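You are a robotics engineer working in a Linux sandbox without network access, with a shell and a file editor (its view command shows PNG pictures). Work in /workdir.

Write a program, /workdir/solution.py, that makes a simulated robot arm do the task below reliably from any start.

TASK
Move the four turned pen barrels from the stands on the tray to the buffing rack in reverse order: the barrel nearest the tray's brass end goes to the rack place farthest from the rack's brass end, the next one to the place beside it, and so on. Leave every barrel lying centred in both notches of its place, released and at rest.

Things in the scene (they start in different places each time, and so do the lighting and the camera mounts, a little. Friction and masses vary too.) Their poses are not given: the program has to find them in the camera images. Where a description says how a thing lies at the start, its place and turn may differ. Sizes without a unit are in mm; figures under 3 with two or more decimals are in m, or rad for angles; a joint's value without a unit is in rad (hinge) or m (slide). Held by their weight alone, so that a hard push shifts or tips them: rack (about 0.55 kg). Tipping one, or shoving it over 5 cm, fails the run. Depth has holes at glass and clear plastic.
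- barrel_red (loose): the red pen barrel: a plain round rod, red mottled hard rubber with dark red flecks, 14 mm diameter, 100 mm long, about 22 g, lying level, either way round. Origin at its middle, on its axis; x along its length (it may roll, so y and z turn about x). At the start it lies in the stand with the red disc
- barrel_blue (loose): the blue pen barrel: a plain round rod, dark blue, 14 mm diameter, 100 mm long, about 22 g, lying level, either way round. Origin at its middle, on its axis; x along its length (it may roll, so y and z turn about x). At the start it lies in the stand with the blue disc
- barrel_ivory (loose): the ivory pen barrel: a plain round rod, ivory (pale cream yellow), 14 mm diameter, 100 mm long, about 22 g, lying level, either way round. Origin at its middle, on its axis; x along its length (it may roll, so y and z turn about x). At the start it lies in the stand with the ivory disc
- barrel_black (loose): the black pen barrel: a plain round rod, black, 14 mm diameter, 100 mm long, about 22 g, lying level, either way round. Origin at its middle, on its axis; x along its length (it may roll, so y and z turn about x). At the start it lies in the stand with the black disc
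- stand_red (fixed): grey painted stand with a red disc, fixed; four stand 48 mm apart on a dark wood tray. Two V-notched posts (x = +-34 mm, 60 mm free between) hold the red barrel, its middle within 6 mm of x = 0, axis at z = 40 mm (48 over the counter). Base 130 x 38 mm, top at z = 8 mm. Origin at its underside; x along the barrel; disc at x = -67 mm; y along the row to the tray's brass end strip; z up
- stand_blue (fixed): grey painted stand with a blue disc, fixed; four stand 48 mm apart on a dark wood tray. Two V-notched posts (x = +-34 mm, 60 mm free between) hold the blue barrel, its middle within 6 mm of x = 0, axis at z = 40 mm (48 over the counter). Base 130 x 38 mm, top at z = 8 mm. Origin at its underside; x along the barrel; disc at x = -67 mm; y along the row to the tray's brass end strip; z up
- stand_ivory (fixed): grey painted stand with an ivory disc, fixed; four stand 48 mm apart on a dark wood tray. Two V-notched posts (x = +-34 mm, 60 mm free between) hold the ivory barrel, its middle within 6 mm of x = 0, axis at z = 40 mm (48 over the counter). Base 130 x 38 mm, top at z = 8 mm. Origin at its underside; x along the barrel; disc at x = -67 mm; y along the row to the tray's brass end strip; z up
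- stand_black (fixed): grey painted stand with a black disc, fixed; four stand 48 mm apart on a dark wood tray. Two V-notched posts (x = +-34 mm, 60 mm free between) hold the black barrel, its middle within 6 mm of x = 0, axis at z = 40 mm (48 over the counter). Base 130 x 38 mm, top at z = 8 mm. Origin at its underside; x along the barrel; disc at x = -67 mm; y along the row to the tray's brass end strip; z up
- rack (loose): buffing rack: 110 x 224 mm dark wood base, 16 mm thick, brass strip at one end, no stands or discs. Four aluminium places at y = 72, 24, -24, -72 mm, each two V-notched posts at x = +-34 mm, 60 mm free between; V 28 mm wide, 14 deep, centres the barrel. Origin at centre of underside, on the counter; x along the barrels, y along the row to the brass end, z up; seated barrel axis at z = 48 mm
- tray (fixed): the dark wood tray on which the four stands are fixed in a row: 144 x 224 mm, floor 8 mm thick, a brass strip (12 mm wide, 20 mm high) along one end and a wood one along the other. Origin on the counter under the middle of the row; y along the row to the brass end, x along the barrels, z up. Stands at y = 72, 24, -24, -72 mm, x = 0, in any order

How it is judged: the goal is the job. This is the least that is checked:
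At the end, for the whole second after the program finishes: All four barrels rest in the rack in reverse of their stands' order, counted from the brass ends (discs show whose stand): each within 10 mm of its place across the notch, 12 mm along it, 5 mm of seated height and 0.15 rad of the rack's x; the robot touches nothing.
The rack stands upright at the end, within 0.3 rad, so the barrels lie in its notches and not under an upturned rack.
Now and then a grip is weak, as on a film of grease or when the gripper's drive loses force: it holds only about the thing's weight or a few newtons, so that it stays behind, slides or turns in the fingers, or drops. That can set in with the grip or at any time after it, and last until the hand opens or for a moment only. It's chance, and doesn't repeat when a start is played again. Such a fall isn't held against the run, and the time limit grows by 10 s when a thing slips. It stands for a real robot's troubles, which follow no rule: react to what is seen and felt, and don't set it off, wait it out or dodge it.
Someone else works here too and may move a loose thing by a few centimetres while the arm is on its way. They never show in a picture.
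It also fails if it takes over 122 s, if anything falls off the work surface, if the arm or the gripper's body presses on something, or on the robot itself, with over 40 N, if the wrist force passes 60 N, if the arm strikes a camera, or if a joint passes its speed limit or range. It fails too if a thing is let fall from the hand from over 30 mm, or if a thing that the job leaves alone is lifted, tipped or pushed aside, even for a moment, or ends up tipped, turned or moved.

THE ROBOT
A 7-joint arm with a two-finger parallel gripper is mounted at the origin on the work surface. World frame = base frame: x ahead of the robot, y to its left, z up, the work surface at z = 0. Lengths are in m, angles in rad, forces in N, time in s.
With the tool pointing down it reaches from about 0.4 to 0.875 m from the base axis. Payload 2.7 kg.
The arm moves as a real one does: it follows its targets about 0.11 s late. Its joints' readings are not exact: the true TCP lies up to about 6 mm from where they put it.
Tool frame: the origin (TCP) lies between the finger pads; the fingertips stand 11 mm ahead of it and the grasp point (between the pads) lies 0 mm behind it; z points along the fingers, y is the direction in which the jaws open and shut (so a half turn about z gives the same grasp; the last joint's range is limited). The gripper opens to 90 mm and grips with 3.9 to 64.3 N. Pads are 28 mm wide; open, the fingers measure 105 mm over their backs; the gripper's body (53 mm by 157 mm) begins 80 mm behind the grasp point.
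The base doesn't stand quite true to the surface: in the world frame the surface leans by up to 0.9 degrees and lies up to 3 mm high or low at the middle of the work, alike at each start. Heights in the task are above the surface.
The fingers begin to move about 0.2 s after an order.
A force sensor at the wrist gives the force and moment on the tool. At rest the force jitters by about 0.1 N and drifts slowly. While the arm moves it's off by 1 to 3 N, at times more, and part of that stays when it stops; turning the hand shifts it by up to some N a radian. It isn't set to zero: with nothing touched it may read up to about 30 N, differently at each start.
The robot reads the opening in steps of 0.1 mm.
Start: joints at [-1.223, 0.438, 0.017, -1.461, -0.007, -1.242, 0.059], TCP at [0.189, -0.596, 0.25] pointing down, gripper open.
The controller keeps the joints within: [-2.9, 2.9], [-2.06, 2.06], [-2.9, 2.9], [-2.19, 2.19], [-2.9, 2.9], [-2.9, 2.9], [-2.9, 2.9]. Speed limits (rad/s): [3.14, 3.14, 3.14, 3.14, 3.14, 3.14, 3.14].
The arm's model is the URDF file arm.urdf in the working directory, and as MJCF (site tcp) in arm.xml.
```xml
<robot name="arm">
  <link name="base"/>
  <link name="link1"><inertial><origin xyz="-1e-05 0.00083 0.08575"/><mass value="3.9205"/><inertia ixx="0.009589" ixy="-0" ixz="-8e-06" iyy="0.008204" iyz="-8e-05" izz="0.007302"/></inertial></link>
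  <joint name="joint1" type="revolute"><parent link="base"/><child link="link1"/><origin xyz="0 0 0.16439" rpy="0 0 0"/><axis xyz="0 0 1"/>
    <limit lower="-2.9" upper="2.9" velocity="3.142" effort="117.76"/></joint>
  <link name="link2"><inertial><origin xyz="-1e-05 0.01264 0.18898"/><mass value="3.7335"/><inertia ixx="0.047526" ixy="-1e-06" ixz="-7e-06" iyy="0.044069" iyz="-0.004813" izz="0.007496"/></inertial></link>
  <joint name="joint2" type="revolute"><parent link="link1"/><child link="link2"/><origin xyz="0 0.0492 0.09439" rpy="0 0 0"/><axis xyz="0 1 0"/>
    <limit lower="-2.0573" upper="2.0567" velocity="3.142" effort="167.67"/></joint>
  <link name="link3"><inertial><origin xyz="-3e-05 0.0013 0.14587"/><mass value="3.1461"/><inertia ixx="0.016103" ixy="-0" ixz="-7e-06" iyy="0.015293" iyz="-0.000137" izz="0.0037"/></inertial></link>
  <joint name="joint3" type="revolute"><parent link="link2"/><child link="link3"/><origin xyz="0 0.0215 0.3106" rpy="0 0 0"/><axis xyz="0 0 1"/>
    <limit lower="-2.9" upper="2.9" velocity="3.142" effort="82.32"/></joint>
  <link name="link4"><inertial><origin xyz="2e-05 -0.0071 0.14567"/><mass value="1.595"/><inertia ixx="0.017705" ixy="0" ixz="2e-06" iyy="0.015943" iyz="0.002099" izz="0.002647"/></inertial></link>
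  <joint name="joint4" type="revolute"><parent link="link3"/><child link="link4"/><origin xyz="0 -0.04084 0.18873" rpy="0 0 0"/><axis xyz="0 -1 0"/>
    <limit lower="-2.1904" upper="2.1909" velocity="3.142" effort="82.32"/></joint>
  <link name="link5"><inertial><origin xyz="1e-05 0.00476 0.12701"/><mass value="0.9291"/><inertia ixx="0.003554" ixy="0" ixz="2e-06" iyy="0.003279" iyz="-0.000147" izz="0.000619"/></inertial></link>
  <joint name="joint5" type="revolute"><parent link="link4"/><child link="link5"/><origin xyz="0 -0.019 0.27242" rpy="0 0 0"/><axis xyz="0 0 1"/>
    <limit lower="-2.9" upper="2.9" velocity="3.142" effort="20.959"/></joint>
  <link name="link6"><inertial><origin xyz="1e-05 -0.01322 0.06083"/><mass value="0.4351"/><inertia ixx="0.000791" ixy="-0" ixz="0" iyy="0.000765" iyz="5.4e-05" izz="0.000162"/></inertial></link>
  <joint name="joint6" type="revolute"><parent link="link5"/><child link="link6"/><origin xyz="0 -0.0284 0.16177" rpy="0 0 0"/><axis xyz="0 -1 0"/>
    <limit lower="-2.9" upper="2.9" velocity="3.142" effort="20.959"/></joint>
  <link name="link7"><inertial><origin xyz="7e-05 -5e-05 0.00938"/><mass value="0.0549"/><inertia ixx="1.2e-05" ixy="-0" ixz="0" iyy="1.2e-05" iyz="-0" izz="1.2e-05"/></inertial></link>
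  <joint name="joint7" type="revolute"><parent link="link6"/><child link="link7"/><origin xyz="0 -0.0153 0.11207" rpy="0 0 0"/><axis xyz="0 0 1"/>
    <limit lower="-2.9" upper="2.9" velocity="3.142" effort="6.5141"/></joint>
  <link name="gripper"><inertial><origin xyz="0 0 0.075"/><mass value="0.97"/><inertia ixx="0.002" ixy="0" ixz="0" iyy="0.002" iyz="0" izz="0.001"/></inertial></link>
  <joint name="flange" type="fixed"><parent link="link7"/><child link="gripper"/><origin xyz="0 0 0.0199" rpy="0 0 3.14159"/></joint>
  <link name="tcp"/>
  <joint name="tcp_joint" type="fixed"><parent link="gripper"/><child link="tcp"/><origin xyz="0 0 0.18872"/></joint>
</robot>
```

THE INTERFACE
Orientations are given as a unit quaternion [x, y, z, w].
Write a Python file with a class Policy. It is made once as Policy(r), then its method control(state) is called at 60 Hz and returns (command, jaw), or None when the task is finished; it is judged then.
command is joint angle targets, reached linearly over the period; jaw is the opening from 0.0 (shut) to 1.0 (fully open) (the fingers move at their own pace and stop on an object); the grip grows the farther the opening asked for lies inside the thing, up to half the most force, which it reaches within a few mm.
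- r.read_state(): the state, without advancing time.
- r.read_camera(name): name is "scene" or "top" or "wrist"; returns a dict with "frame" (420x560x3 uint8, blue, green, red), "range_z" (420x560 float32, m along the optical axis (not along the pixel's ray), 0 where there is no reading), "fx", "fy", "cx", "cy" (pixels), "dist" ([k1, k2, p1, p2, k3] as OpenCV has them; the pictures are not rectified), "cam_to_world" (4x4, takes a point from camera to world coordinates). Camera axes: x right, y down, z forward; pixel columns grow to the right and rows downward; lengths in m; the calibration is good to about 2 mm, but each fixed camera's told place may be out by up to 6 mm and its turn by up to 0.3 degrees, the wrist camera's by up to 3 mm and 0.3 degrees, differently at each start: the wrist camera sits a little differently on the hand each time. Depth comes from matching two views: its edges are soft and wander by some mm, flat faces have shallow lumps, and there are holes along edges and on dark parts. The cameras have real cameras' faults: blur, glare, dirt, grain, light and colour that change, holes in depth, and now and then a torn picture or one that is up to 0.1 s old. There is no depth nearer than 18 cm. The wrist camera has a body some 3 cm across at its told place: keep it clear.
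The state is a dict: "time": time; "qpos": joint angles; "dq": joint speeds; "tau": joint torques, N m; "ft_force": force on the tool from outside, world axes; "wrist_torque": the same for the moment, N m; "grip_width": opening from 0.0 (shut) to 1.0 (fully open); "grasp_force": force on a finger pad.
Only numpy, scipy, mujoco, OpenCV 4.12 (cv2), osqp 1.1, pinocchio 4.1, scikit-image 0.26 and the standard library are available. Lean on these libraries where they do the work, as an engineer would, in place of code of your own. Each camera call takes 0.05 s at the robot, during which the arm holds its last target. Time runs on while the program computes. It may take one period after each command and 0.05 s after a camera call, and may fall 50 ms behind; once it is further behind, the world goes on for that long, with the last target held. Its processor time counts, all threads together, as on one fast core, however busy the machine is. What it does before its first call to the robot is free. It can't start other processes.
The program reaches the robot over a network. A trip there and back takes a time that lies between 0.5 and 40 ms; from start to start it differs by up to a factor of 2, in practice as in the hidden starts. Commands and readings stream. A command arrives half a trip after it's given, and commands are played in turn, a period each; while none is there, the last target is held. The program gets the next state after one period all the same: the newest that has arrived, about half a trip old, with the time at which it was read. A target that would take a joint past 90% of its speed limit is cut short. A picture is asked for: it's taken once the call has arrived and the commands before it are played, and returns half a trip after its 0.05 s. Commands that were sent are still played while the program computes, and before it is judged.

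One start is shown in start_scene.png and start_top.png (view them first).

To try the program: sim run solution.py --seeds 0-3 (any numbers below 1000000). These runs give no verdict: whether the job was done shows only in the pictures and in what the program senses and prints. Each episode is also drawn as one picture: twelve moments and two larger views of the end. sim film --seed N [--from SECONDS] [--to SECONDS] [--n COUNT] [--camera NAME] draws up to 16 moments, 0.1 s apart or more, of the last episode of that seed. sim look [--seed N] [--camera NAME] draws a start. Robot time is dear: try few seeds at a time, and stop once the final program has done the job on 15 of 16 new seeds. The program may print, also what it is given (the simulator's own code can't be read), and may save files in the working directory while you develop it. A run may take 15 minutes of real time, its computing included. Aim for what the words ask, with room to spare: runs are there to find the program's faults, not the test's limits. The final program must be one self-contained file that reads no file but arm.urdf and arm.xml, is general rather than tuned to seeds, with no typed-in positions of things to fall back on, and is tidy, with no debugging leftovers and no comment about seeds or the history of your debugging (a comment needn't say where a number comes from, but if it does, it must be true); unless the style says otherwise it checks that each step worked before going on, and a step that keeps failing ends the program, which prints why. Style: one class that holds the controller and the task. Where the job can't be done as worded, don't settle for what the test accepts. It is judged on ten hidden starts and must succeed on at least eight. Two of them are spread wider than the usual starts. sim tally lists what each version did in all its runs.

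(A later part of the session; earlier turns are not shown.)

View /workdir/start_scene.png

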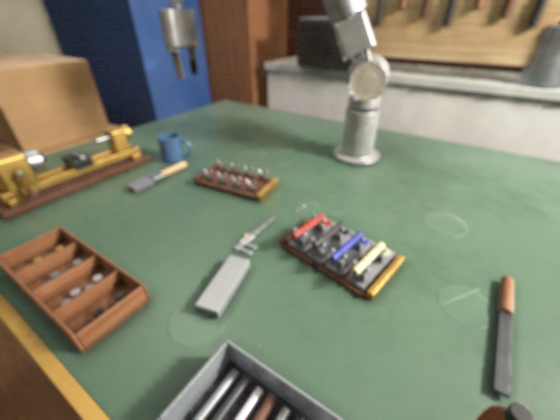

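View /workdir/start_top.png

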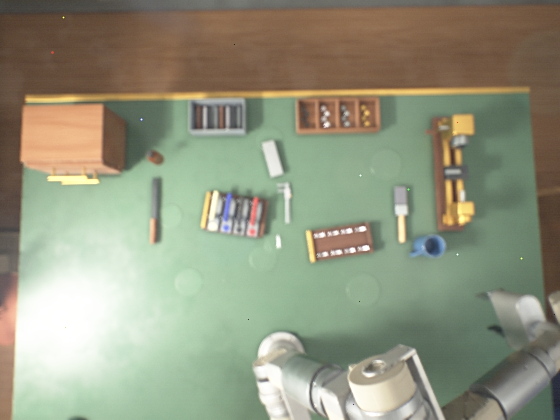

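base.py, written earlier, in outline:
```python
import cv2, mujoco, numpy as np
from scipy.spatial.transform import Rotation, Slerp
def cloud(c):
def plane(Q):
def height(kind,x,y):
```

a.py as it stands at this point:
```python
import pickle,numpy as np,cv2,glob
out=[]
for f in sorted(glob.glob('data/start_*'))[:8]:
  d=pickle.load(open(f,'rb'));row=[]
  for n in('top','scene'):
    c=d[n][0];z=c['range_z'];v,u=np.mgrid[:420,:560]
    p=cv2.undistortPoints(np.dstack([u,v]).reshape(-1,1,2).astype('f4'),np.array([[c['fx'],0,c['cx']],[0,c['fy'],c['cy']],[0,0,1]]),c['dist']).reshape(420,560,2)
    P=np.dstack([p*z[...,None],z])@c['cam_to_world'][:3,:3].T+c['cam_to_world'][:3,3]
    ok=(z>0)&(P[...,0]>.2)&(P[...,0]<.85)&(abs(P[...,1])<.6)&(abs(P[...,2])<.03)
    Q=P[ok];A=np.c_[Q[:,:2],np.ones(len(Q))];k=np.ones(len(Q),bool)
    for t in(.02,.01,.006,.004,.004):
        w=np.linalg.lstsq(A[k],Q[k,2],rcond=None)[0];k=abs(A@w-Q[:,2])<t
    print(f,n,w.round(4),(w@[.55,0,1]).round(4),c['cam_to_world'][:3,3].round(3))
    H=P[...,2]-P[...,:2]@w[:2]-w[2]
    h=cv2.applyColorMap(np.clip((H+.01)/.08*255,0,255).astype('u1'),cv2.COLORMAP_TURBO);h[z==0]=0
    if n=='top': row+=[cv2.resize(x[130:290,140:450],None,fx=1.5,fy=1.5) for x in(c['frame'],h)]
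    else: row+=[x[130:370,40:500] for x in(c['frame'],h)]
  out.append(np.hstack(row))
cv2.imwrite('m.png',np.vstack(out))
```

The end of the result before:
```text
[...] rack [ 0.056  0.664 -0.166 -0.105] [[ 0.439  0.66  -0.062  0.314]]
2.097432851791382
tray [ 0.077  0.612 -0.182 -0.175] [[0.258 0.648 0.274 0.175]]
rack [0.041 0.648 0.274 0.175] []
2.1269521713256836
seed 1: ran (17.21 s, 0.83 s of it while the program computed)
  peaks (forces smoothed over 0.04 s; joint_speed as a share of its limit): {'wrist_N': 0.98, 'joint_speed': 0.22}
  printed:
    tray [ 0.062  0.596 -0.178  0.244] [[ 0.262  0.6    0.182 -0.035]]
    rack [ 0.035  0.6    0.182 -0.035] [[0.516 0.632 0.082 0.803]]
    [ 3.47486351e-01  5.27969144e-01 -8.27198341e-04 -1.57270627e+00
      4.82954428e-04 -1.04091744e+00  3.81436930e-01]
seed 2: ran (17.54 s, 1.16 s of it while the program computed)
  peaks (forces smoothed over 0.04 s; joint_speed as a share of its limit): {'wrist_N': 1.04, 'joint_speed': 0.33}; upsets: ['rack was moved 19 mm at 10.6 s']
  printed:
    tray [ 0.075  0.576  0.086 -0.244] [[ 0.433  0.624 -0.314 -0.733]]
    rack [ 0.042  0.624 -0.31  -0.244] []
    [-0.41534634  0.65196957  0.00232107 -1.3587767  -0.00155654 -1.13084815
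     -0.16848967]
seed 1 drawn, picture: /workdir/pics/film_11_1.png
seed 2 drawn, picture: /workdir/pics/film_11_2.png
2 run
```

```bash
cd /workdir; cat > a.py <<'E'
import pickle,sys
from base import *
for f in(0,1):
  pics,log,res,w=pickle.load(open(f'data/ex_{f}.pkl','rb'));out=[]
  for k in('tray','rack'):
    r=[]
    for n in('20','13','09','15'):
        c=pics[k+n][0];P,ok=cloud(c);w=plane(P[ok]);print(k+n,w.round(4),(w@[*res[k][:2],1]).round(4))
        H=P[...,2]-P[...,:2]@w[:2]-w[2]
        h=cv2.applyColorMap(np.clip((H+.01)/.08*255,0,255).astype('u1'),cv2.COLORMAP_TURBO);h[~ok]=0
        r.append(np.vstack([c['frame'],h]))
    out.append(np.hstack(r))
  cv2.imwrite(f'm{f}.png',np.vstack(out))
E
python3 a.py
```

View /workdir/m0.png

View /workdir/m1.png

```text
tray20 [-0.0066  0.0051  0.0068] 0.0019
tray13 [-0.007   0.0052  0.0071] 0.0019
tray09 [-0.0072  0.0056  0.0073] 0.002
tray15 [-0.007   0.0049  0.007 ] 0.002
rack20 [-0.0045  0.0079  0.0063] 0.005
rack13 [-0.0046  0.0079  0.0063] 0.005
rack09 [-0.005   0.0074  0.0065] 0.0049
rack15 [-0.0048  0.0078  0.0064] 0.005
tray20 [-0.0043  0.0043  0.0051] 0.0029
tray13 [-0.0041  0.0042  0.0051] 0.0031
tray09 [-0.0047  0.0037  0.0055] 0.0031
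tray15 [-0.0042  0.0039  0.005 ] 0.003
rack20 [-0.0062  0.0007  0.0035] -0.0006
rack13 [-0.0063  0.0006  0.0036] -0.0005
rack09 [-0.006   0.0003  0.0034] -0.0004
rack15 [-0.0066  0.0008  0.0038] -0.0006
```

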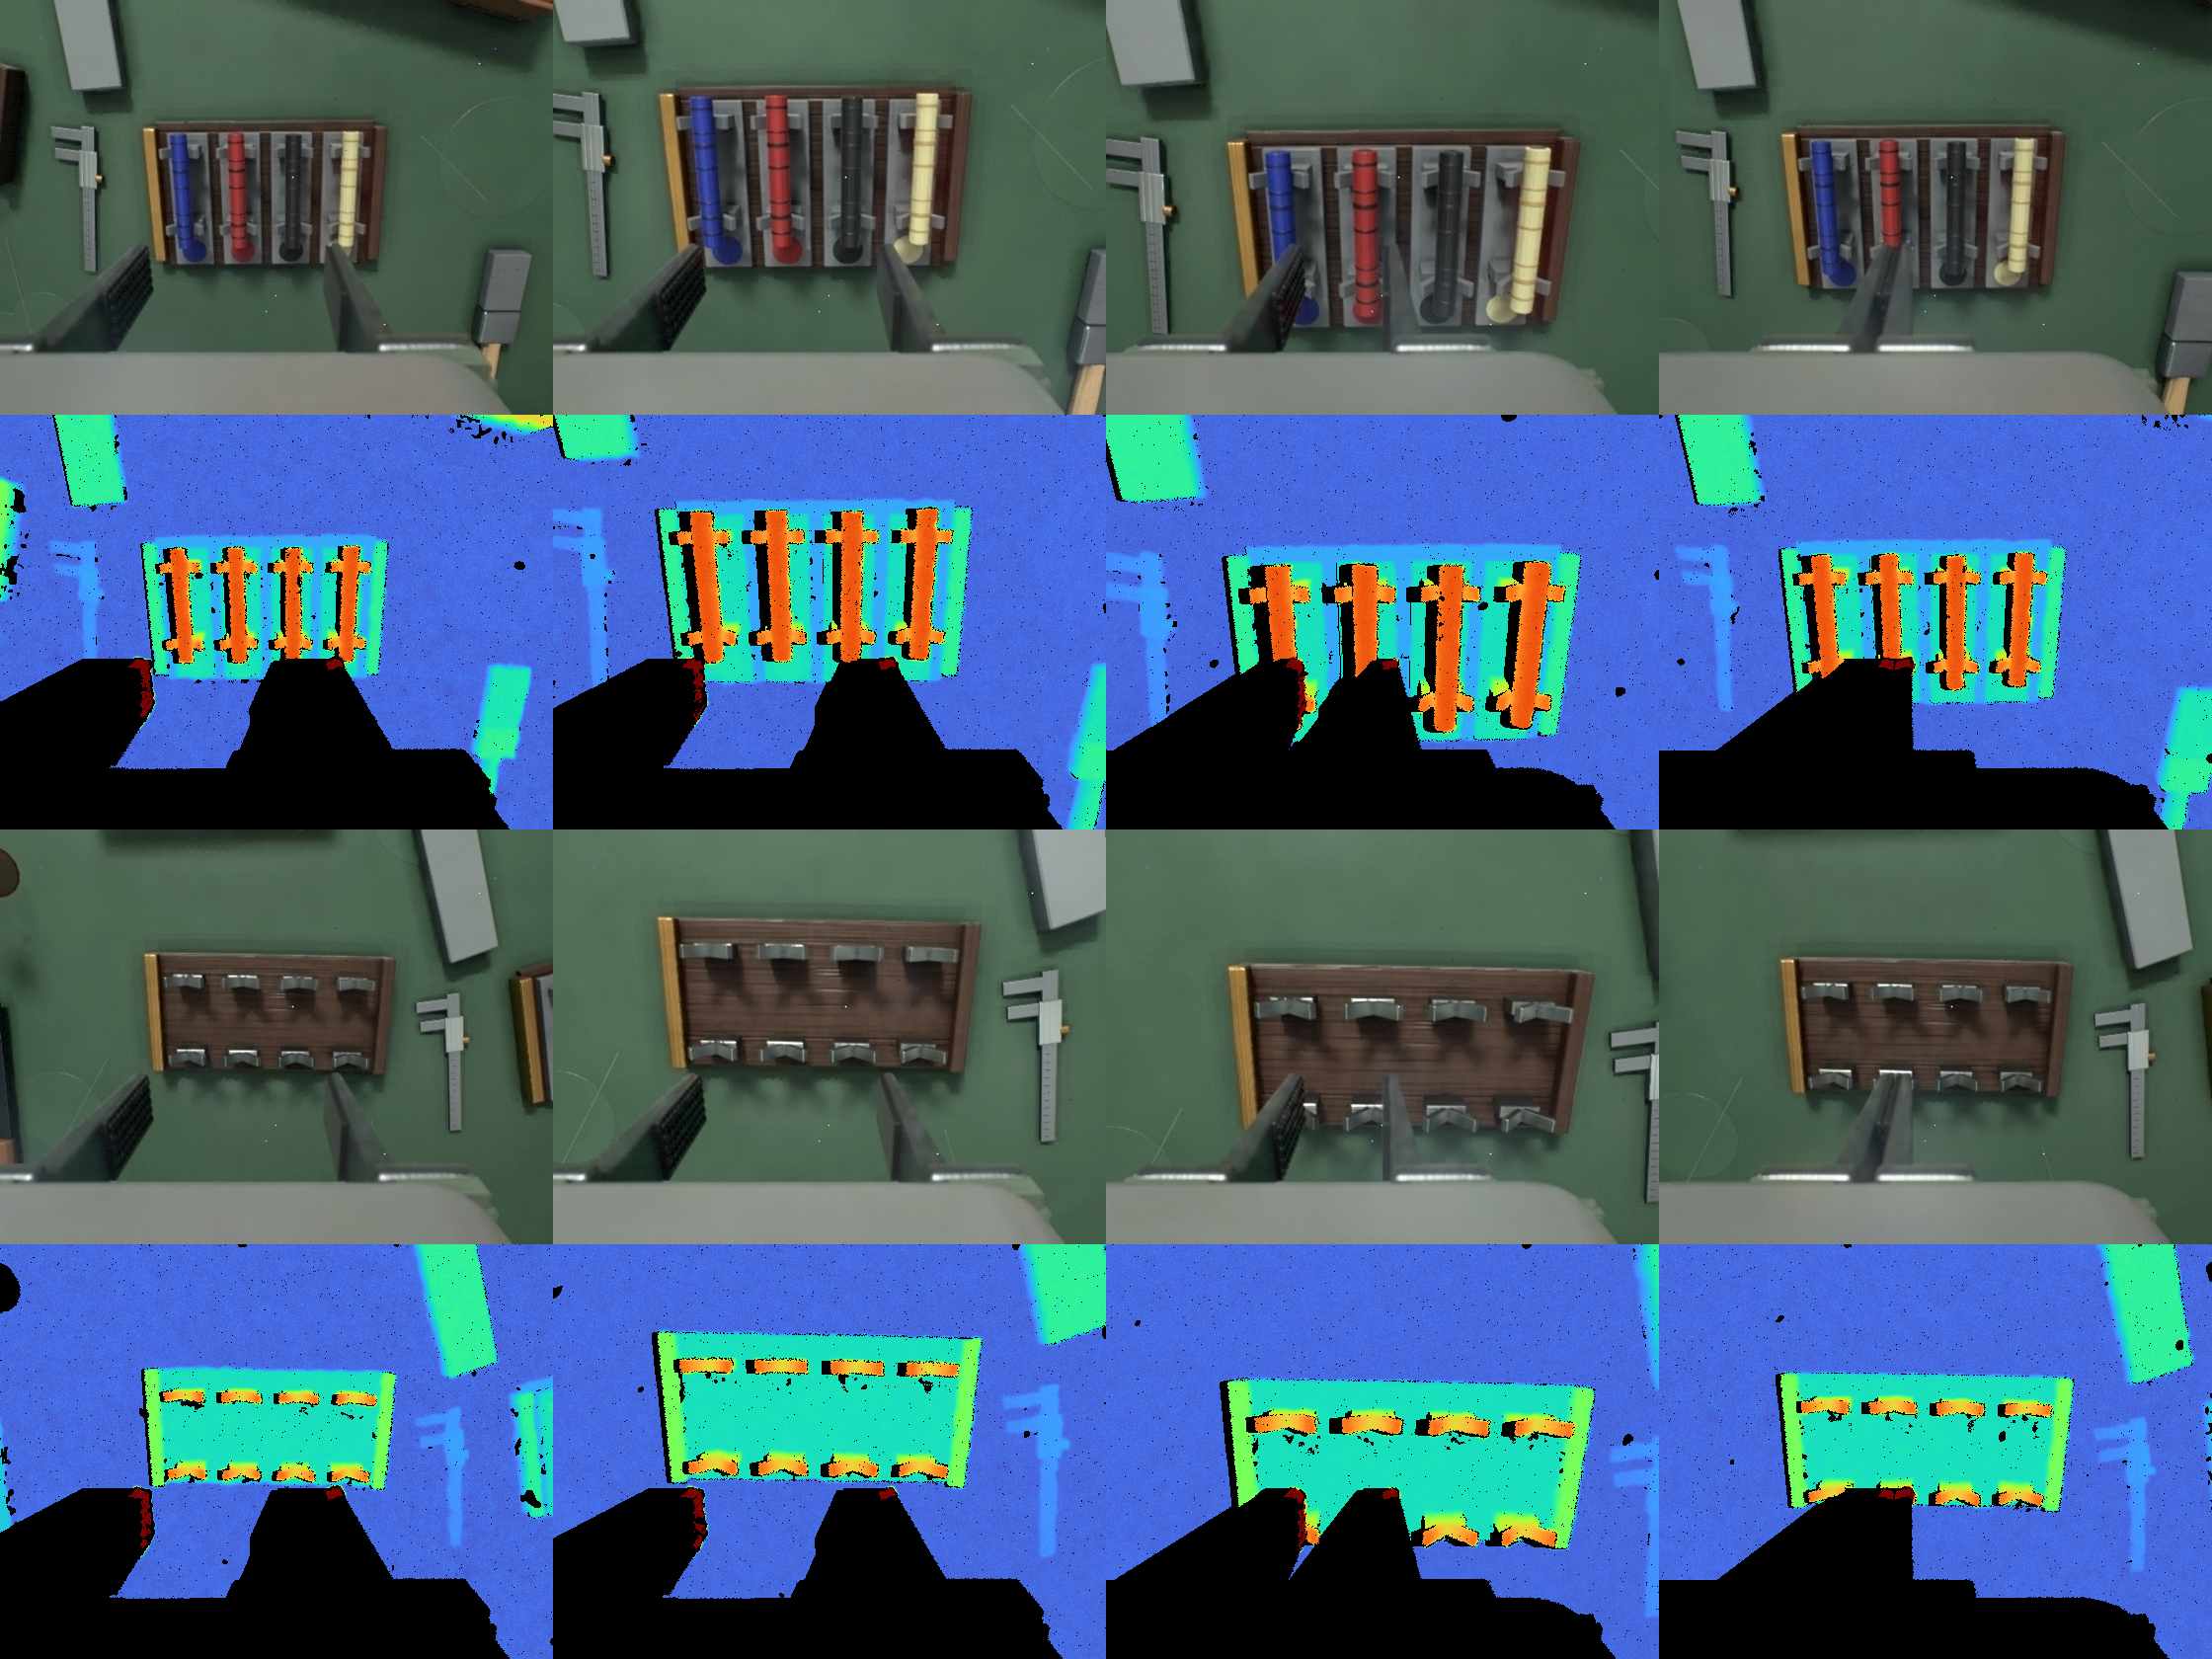

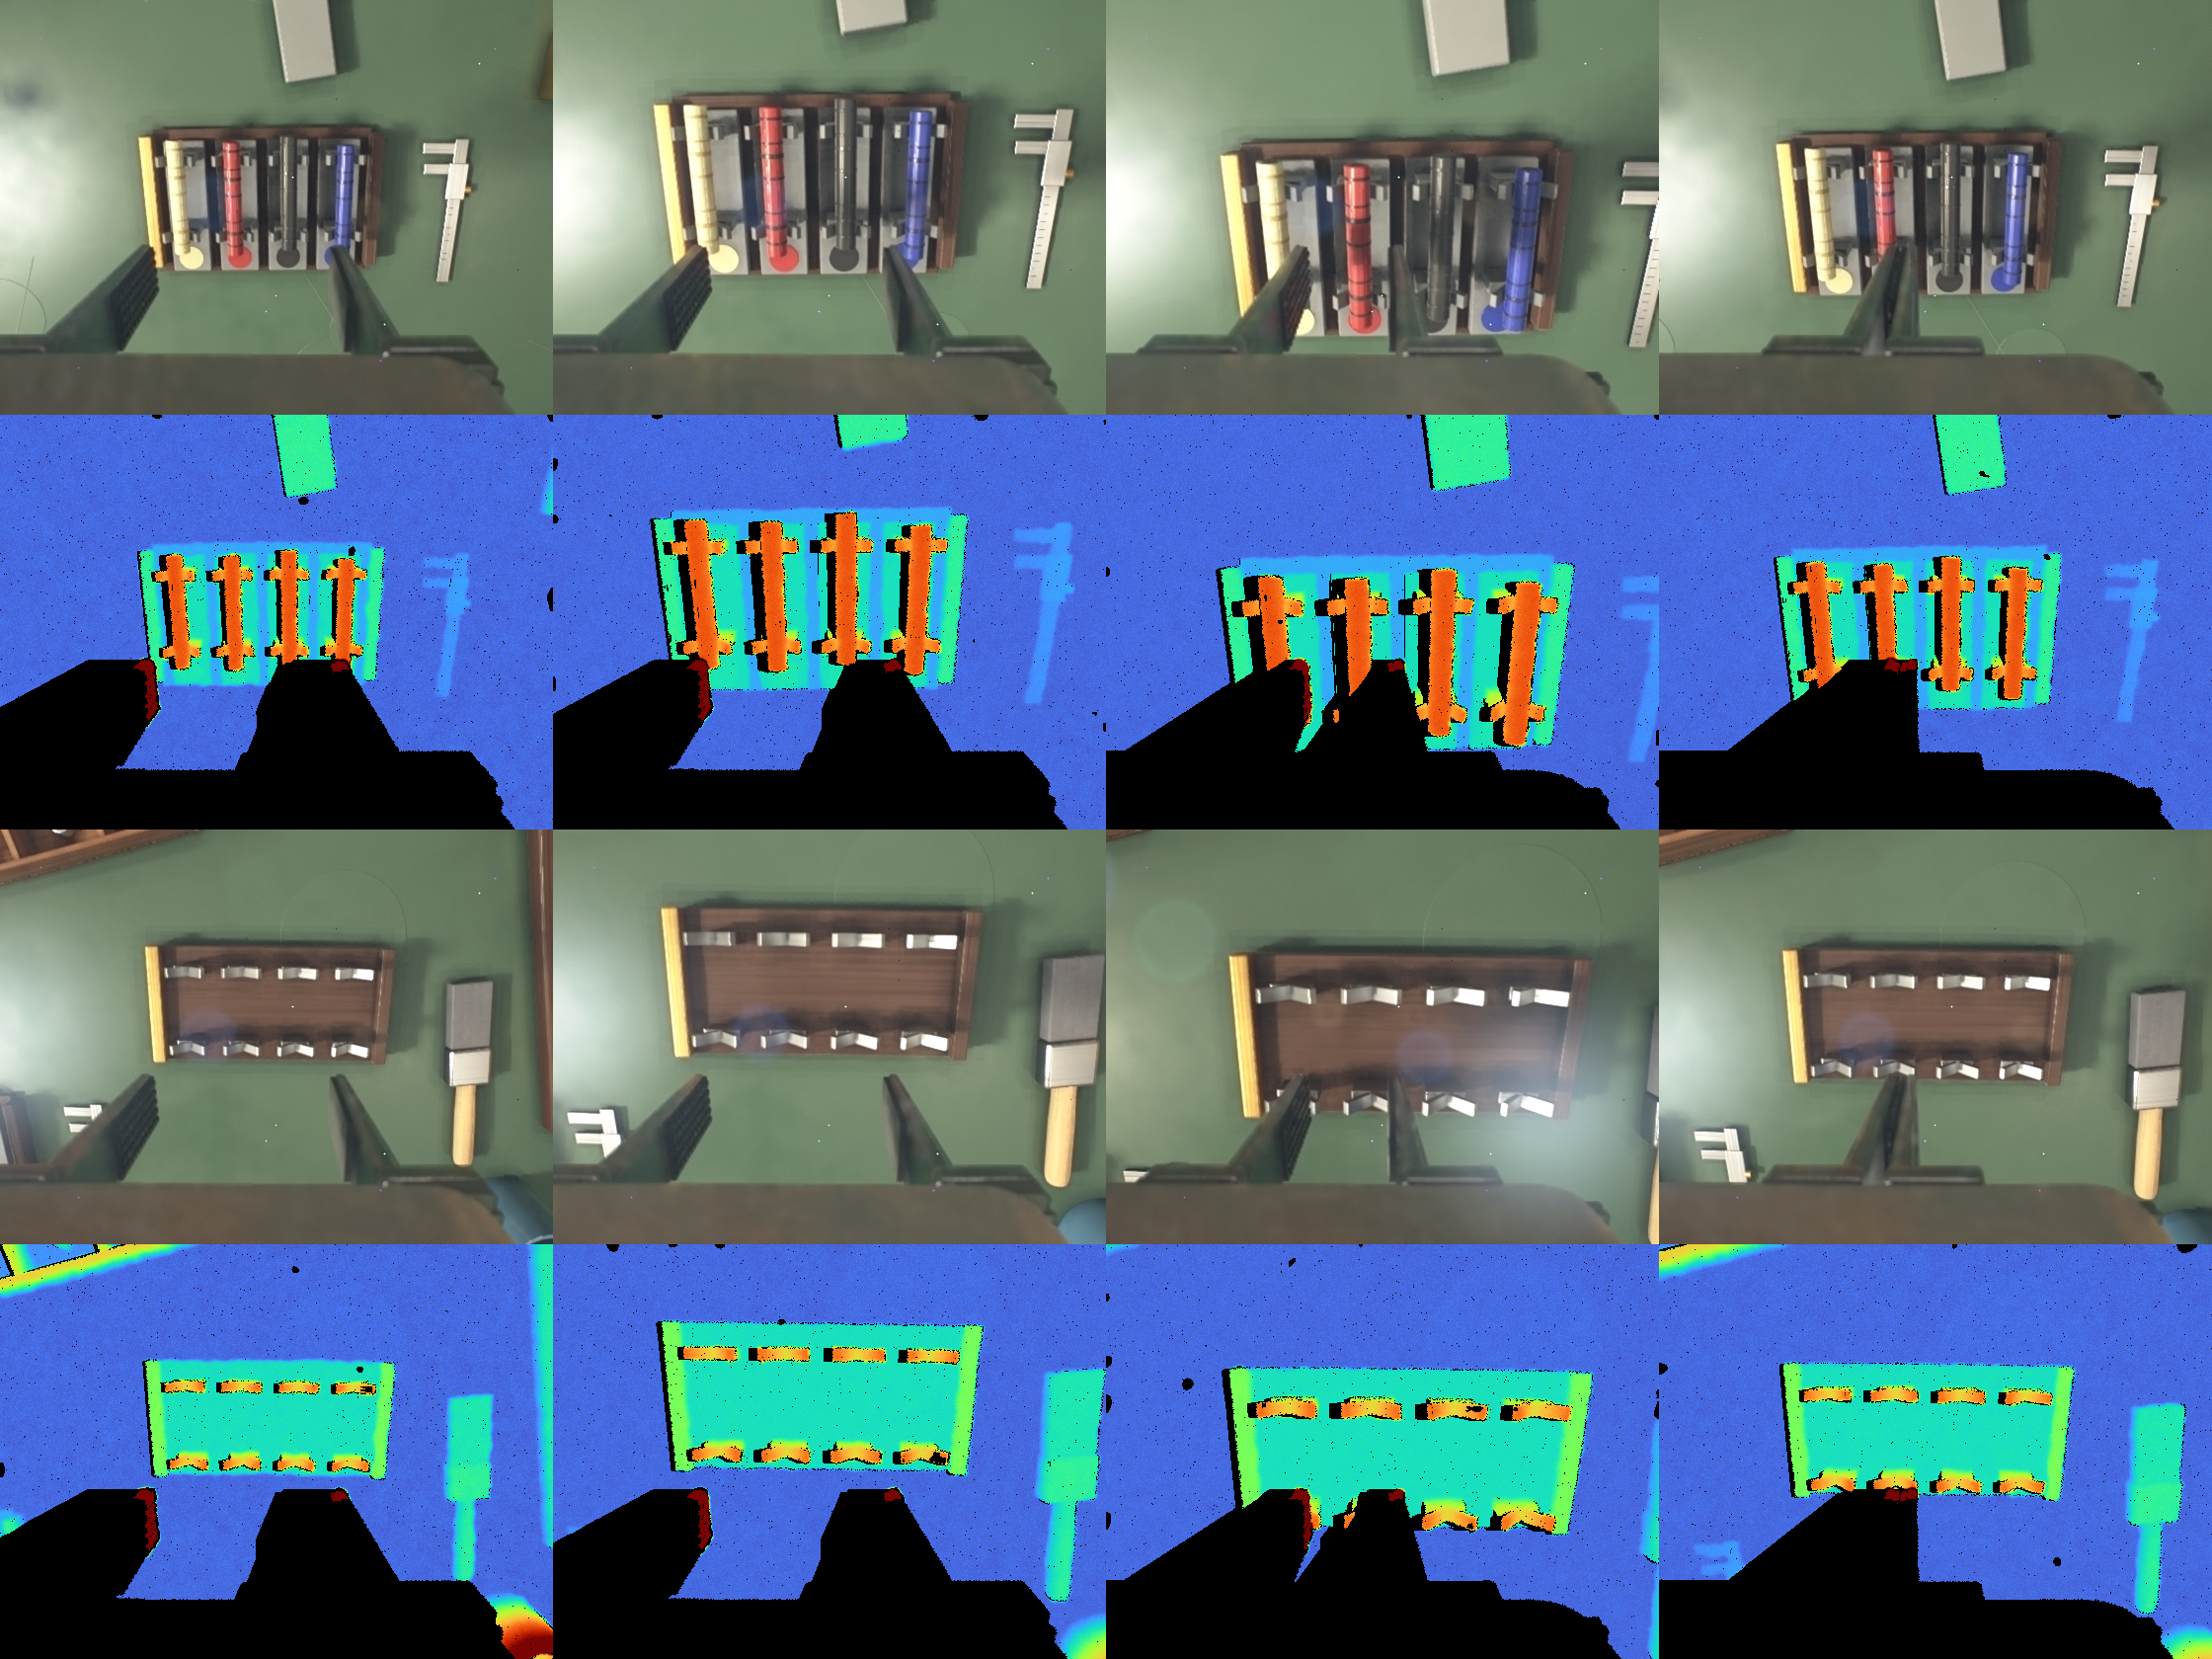

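```bash
cd /workdir; cat > a.py <<'E'
import pickle,sys
from base import *
import matplotlib; matplotlib.use('Agg'); import matplotlib.pyplot as plt
E
python3 a.py; cat > a.py <<'E'
import pickle,sys,glob
from base import *
np.set_printoptions(precision=2,suppress=True,linewidth=200)
m=mujoco.MjModel.from_xml_path('arm.xml');D=mujoco.MjData(m)
def fk(q):
    D.qpos[:]=q;mujoco.mj_kinematics(m,D);T=np.eye(4);T[:3,:3]=D.site_xmat[0].reshape(3,3);T[:3,3]=D.site_xpos[0];return T
def tips(c,st):
    T=fk(st['qpos']);P,ok=cloud(c);Q=(P[ok]-T[:3,3])@T[:3,:3]*1e3;Q=Q[(Q[:,2]<25)&(abs(Q[:,0])<25)&(abs(Q[:,1])<65)]
    s=''
    for sg in(-1,1):
        A=Q[Q[:,1]*sg>0]
        if len(A):s+=f' n{len(A)} '+str(np.percentile(A,[3,50,97],axis=0).T.ravel())
    print('w%.1f'%(st['grip_width']*90),s,(np.linalg.inv(T)@c['cam_to_world'])[:3,3]*1e3)
for f in sorted(glob.glob('data/start*')):
    d=pickle.load(open(f,'rb'));tips(d['wrist'][0],d['st'])
out=[]
for f in(0,1):
  pics,log,res,w=pickle.load(open(f'data/ex_{f}.pkl','rb'))
  print()
  for k,(c,st,q) in pics.items(): tips(c,st);print('   track',(fk(st['qpos'])-fk(q))[:3,3]*1e3, st['ft_force'])
  r=[]
  for k in('tray','rack'):
    c=pics[k+'13'][0];P,ok=cloud(c);w=plane(P[ok]);Q=P[ok];H=Q[:,2]-Q[:,:2]@w[:2]-w[2]
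    x,y,a=res[k];L=(Q[:,:2]-[x,y])@np.array([[np.cos(a),-np.sin(a)],[np.sin(a),np.cos(a)]])
    im=np.zeros((540,810,3),'u1');col=cv2.applyColorMap(np.clip((H+.01)/.08*255,0,255).astype('u1')[:,None],cv2.COLORMAP_TURBO)[:,0]
    for i in np.argsort(H):
        if abs(L[i,0])<.09 and abs(L[i,1])<.135: cv2.circle(im,(int(405-L[i,1]*3000),int(270-L[i,0]*3000)),1,col[i].tolist(),-1)
    r.append(im)
    s=(abs(L[:,0])<.08)&(abs(L[:,1])<.125)
    im=np.zeros((240,810,3),'u1');im[np.clip(220-H[s]*3000,0,239).astype(int),(405-L[s,1]*3000).astype(int)]=255
    im[220::-30,::4]=(0,0,255)
    r[-1]=np.vstack([r[-1],im])
  out.append(np.hstack(r))
cv2.imwrite('m.png',np.vstack(out))
L=np.array(log);print(L[::30,[0,7,8,9,10,12]])
E
python3 a.py
```

View /workdir/m.png

```text
w90.0  n449 [-10.54   4.65  13.08 -53.45 -48.16 -46.88  -5.1    1.47  12.77] n116 [ 7.45 12.01 13.33 41.92 45.28 50.47 -0.38  4.15 19.74] [  83.87   17.1  -168.24]
w90.0  n374 [-11.64   2.73  14.4  -51.31 -46.15 -44.85  -4.04   1.78  16.41] n108 [ 8.98 13.41 14.27 43.92 47.11 52.27  0.12  4.03 19.52] [  83.87   17.1  -168.24]
w90.0  n422 [-12.89   1.44  14.62 -51.86 -46.34 -45.16  -4.54   3.35  18.84] n139 [11.87 14.12 15.25 44.11 47.7  51.66  0.84  6.26 16.21] [  83.87   17.1  -168.24]
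w90.0  n421 [-12.96   3.91  16.23 -50.93 -45.93 -44.61  -2.39   4.45  20.26] n113 [13.27 15.18 16.41 44.69 47.68 52.06  0.98  5.32 13.6 ] [  83.87   17.1  -168.24]
w90.0  n544 [-14.15   0.58  12.37 -50.95 -45.62 -44.65  -4.9    1.89  15.5 ] n129 [ 7.13 11.34 12.52 44.55 47.77 53.11 -1.12  3.51 20.18] [  83.86   17.1  -168.24]
w90.0  n415 [-14.83   1.47  13.77 -51.64 -45.28 -44.27  -4.63   1.1   17.25] n102 [ 9.94 13.43 14.53 44.84 47.97 52.71 -0.29  3.34 14.01] [  83.87   17.09 -168.23]
w90.0  n473 [-12.68   0.99  14.24 -50.47 -44.94 -44.07  -4.73   2.66  18.87] n93 [10.5  12.63 13.78 45.35 48.13 52.2   0.82  4.97 13.79] [  83.86   17.1  -168.23]
w90.0  n392 [-14.91   3.3   13.5  -53.06 -47.47 -46.32  -5.26   2.65  17.91] n117 [ 8.13 12.34 13.44 43.07 46.55 51.26  0.37  4.14 18.02] [  83.86   17.09 -168.24]
w90.0  n486 [-13.44   1.77  13.92 -52.3  -46.77 -45.71  -5.61   1.77  18.44] n97 [10.04 13.6  14.98 43.25 46.82 51.85 -0.53  3.83 14.83] [  83.87   17.09 -168.25]

w90.0  n495 [-14.27   3.97  13.09 -53.54 -48.01 -46.7   -4.94   1.57  17.88] n126 [ 7.77 12.26 13.56 41.97 45.26 50.88 -0.75  4.06 17.57] [  83.88   17.1  -168.24]
   track [-0.2  -0.3   0.03] [ 1.13 -4.09 -2.27]
w90.0  n388 [-16.18   6.28  13.02 -53.69 -48.06 -46.72  -4.     1.75  15.09] n129 [ 9.81 12.38 13.68 41.98 45.09 50.07 -1.13  3.95 12.45] [  83.86   17.1  -168.23]
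   track [ 0.16  0.07 -0.  ] [ 0.82 -4.19 -1.92]
w40.4  n346 [-14.94   4.01  13.7  -28.6  -23.71 -22.57  -5.33   2.21  20.06] n115 [ 9.03 12.49 13.25 17.4  20.74 24.36 -0.83  3.79 16.81] [  83.89   17.11 -168.26]
   track [-0.43 -0.16 -0.27] [ 0.92 -4.   -2.29]
w0.4  n162 [11.49 12.52 13.53 -9.57 -5.23 -0.23 -0.69  2.81  9.98] n80 [ 9.22 12.83 13.55  0.22  2.62  4.94 -0.69  3.6  16.79] [  83.87   17.09 -168.23]
   track [0.3  0.55 0.06] [ 0.9  -4.28 -1.99]
w90.0  n456 [-12.55   4.58  13.25 -53.53 -48.15 -46.85  -4.88   1.14  14.57] n131 [ 9.09 12.24 13.53 41.98 45.26 49.97 -0.73  4.02 16.31] [  83.87   17.1  -168.25]
   track [-0.17  0.57 -0.11] [ 0.9  -4.23 -2.17]
w90.0  n427 [-14.67   5.51  13.14 -54.03 -48.11 -47.05  -5.22   2.02  16.15] n120 [ 7.84 11.8  13.37 41.98 45.27 50.57 -0.65  4.28 18.11] [  83.86   17.09 -168.23]
   track [ 0.2  -0.14  0.01] [ 0.81 -4.13 -1.73]
w40.4  n339 [-14.7    2.38  13.79 -28.56 -23.63 -22.5   -4.55   2.17  19.52] n118 [10.26 12.57 13.12 17.62 20.76 24.35 -0.74  3.09 13.35] [  83.87   17.1  -168.24]
   track [-0.21  0.52 -0.24] [ 0.91 -4.06 -1.97]
w0.4  n154 [ 9.59 12.29 13.13 -9.91 -5.43 -0.28 -0.66  3.2  15.21] n87 [ 7.17 13.06 13.94  0.14  2.74  4.85 -0.92  3.55 21.44] [  83.87   17.1  -168.23]
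   track [ 0.05 -0.05  0.18] [ 0.83 -4.34 -2.27]

w90.0  n555 [-13.18   2.13  12.55 -50.62 -45.45 -44.44  -4.83   1.29  13.89] n138 [ 8.48 11.29 12.26 44.52 47.9  52.66 -0.79  3.84 15.66] [  83.89   17.08 -168.22]
   track [-0.13 -0.44  0.12] [-0.32 -1.81 -6.83]
w90.0  n556 [-14.05   1.33  12.52 -50.34 -45.55 -44.67  -4.96   1.88  17.23] n149 [ 9.81 11.6  12.76 44.48 47.94 51.58 -0.87  3.39 12.48] [  83.87   17.09 -168.24]
   track [ 0.16 -0.03  0.04] [-0.39 -1.74 -6.81]
w40.4  n374 [-16.87   3.82  12.62 -26.41 -21.12 -19.94  -4.45   2.7   19.19] n130 [10.09 11.61 12.47 20.24 23.61 27.14 -0.74  3.55 12.47] [  83.87   17.1  -168.24]
   track [-0.05 -0.53 -0.13] [-0.14 -1.83 -6.92]
w0.4  n133 [ 9.66 11.55 12.19 -7.21 -3.86 -0.9  -1.01  3.72 14.55] n132 [ 7.72 11.58 12.67  0.56  3.97  7.14 -0.54  3.54 13.73] [  83.86   17.09 -168.24]
   track [0.04 0.09 0.17] [-0.19 -1.78 -7.12]
w90.0  n547 [-14.6    0.52  12.37 -50.75 -45.58 -44.67  -4.9    1.85  15.09] n129 [ 8.99 11.13 12.32 44.49 47.53 51.59 -1.    3.83 13.98] [  83.86   17.09 -168.24]
   track [-0.01  0.25  0.08] [-0.32 -1.65 -6.93]
w90.0  n570 [-13.66   0.75  12.27 -50.92 -45.54 -44.57  -4.81   2.23  17.96] n146 [ 9.44 11.48 12.61 44.48 47.82 52.12 -1.04  3.34 13.96] [  83.87   17.09 -168.25]
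   track [ 0.51  0.63 -0.11] [-0.16 -1.64 -6.84]
w40.4  n396 [-14.39   3.76  12.28 -26.59 -20.93 -19.83  -4.54   2.55  18.37] n124 [ 7.89 11.52 12.6  20.35 23.69 27.53 -0.73  3.7  14.23] [  83.86   17.09 -168.24]
   track [ 0.08  0.31 -0.21] [-0.25 -1.59 -6.88]
w0.4  n130 [ 9.56 11.59 12.27 -7.09 -3.86 -0.92 -0.77  3.66 14.11] n140 [ 6.59 11.72 12.49  0.39  4.07  7.09 -1.08  3.64 20.14] [  83.86   17.1  -168.24]
   track [0.42 0.5  0.07] [-0.26 -1.67 -6.92]
[[ 0.   -0.19 -1.76 -7.03  1.    1.  ]
 [ 1.73 -0.21 -3.44 -8.14  1.    1.  ]
 [ 2.23 -0.45  0.24 -8.57  1.    1.  ]
 [ 2.73  1.41  0.8  -9.87  1.    1.  ]
 [ 3.23  0.89 -2.75 -7.66  1.    1.  ]
 [ 3.73 -0.47 -1.91 -6.64  1.    1.  ]
 [ 4.3  -0.07 -1.92 -6.84  1.    1.  ]
 [ 4.8   0.55 -0.96 -7.54  1.    1.  ]
 [ 5.3  -0.4  -1.58 -7.46  1.    1.  ]
 [ 5.88 -0.07 -2.22 -6.82  1.    0.45]
 [ 6.38 -0.59 -1.33 -8.04  0.49  0.45]
 [ 6.88  0.06 -1.79 -6.81  0.45  0.45]
 [ 7.47 -0.17 -1.79 -6.87  0.45  0.  ]
 [ 7.97 -0.7  -2.7  -6.39  0.    0.  ]
 [ 8.47  0.   -1.74 -7.11  0.    0.  ]
 [ 9.05 -0.26 -1.83 -6.9   0.08  1.  ]
 [ 9.55  1.27 -1.54 -8.33  0.74  1.  ]
 [10.05 -0.03 -1.28 -4.83  1.    1.  ]
 [10.55  0.64 -1.24 -7.9   1.    1.  ]
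 [11.05 -0.27 -1.54 -6.07  1.    1.  ]
 [11.55 -0.18 -1.58 -6.75  1.    1.  ]
 [12.12  0.9  -2.03 -7.8   1.    1.  ]
 [12.62 -0.61 -2.99 -6.86  1.    1.  ]
 [13.12 -0.16 -1.64 -6.84  1.    1.  ]
 [13.7  -0.87 -2.76 -7.22  0.71  0.45]
 [14.2  -0.12 -2.   -6.99  0.45  0.45]
 [14.78 -0.21 -1.67 -7.07  0.45  0.  ]
 [15.28 -0.82 -1.05 -5.88  0.05  0.  ]
 [15.78 -0.22 -1.63 -6.62  0.    0.  ]]
Traceback (most recent call last):
  File "/workdir/a.py", line 3, in <module>
    import matplotlib; matplotlib.use('Agg'); import matplotlib.pyplot as plt
    ^^^^^^^^^^^^^^^^^
ModuleNotFoundError: No module named 'matplotlib'
```

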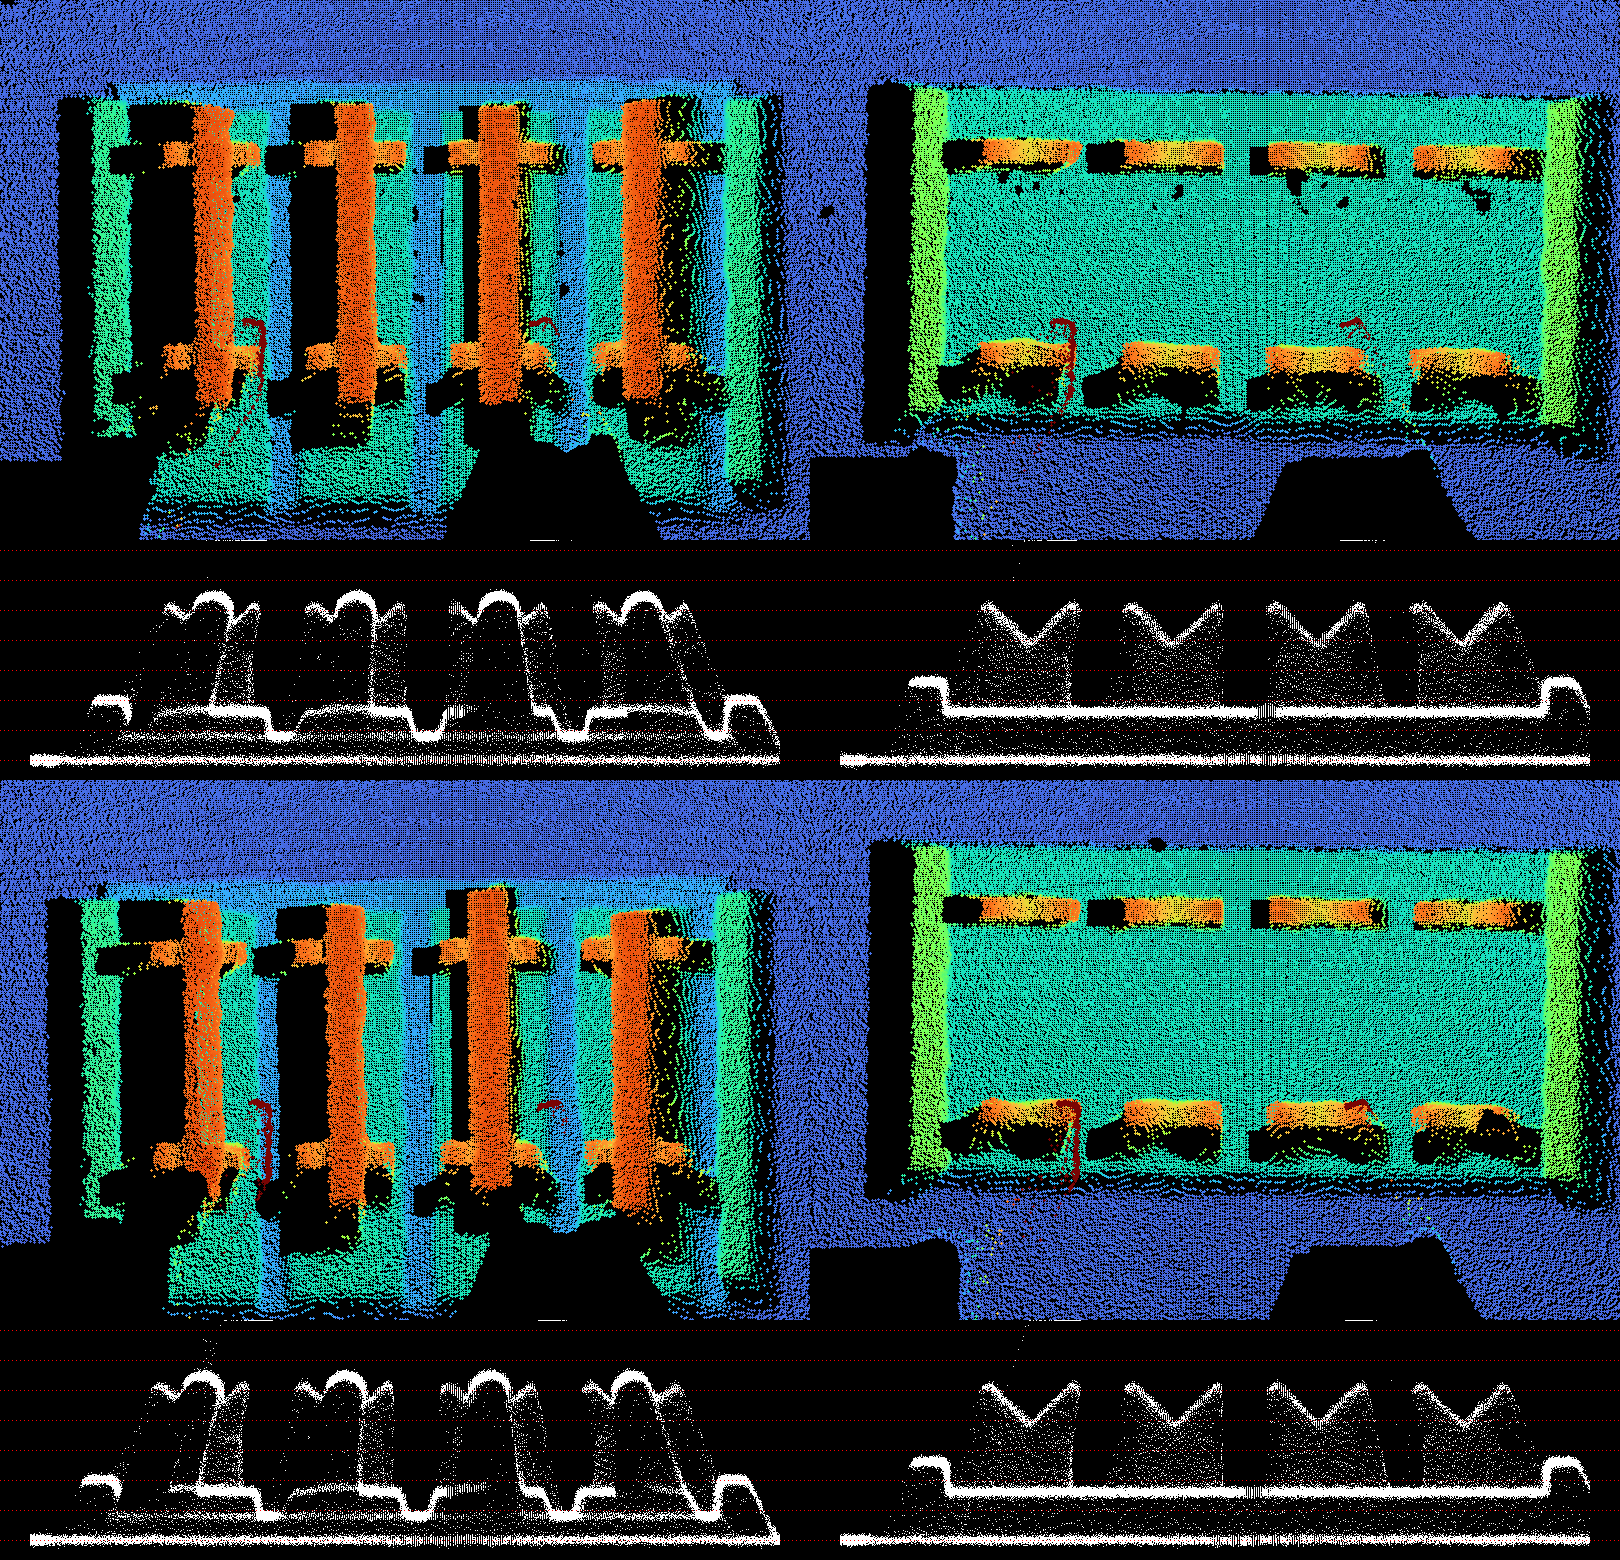

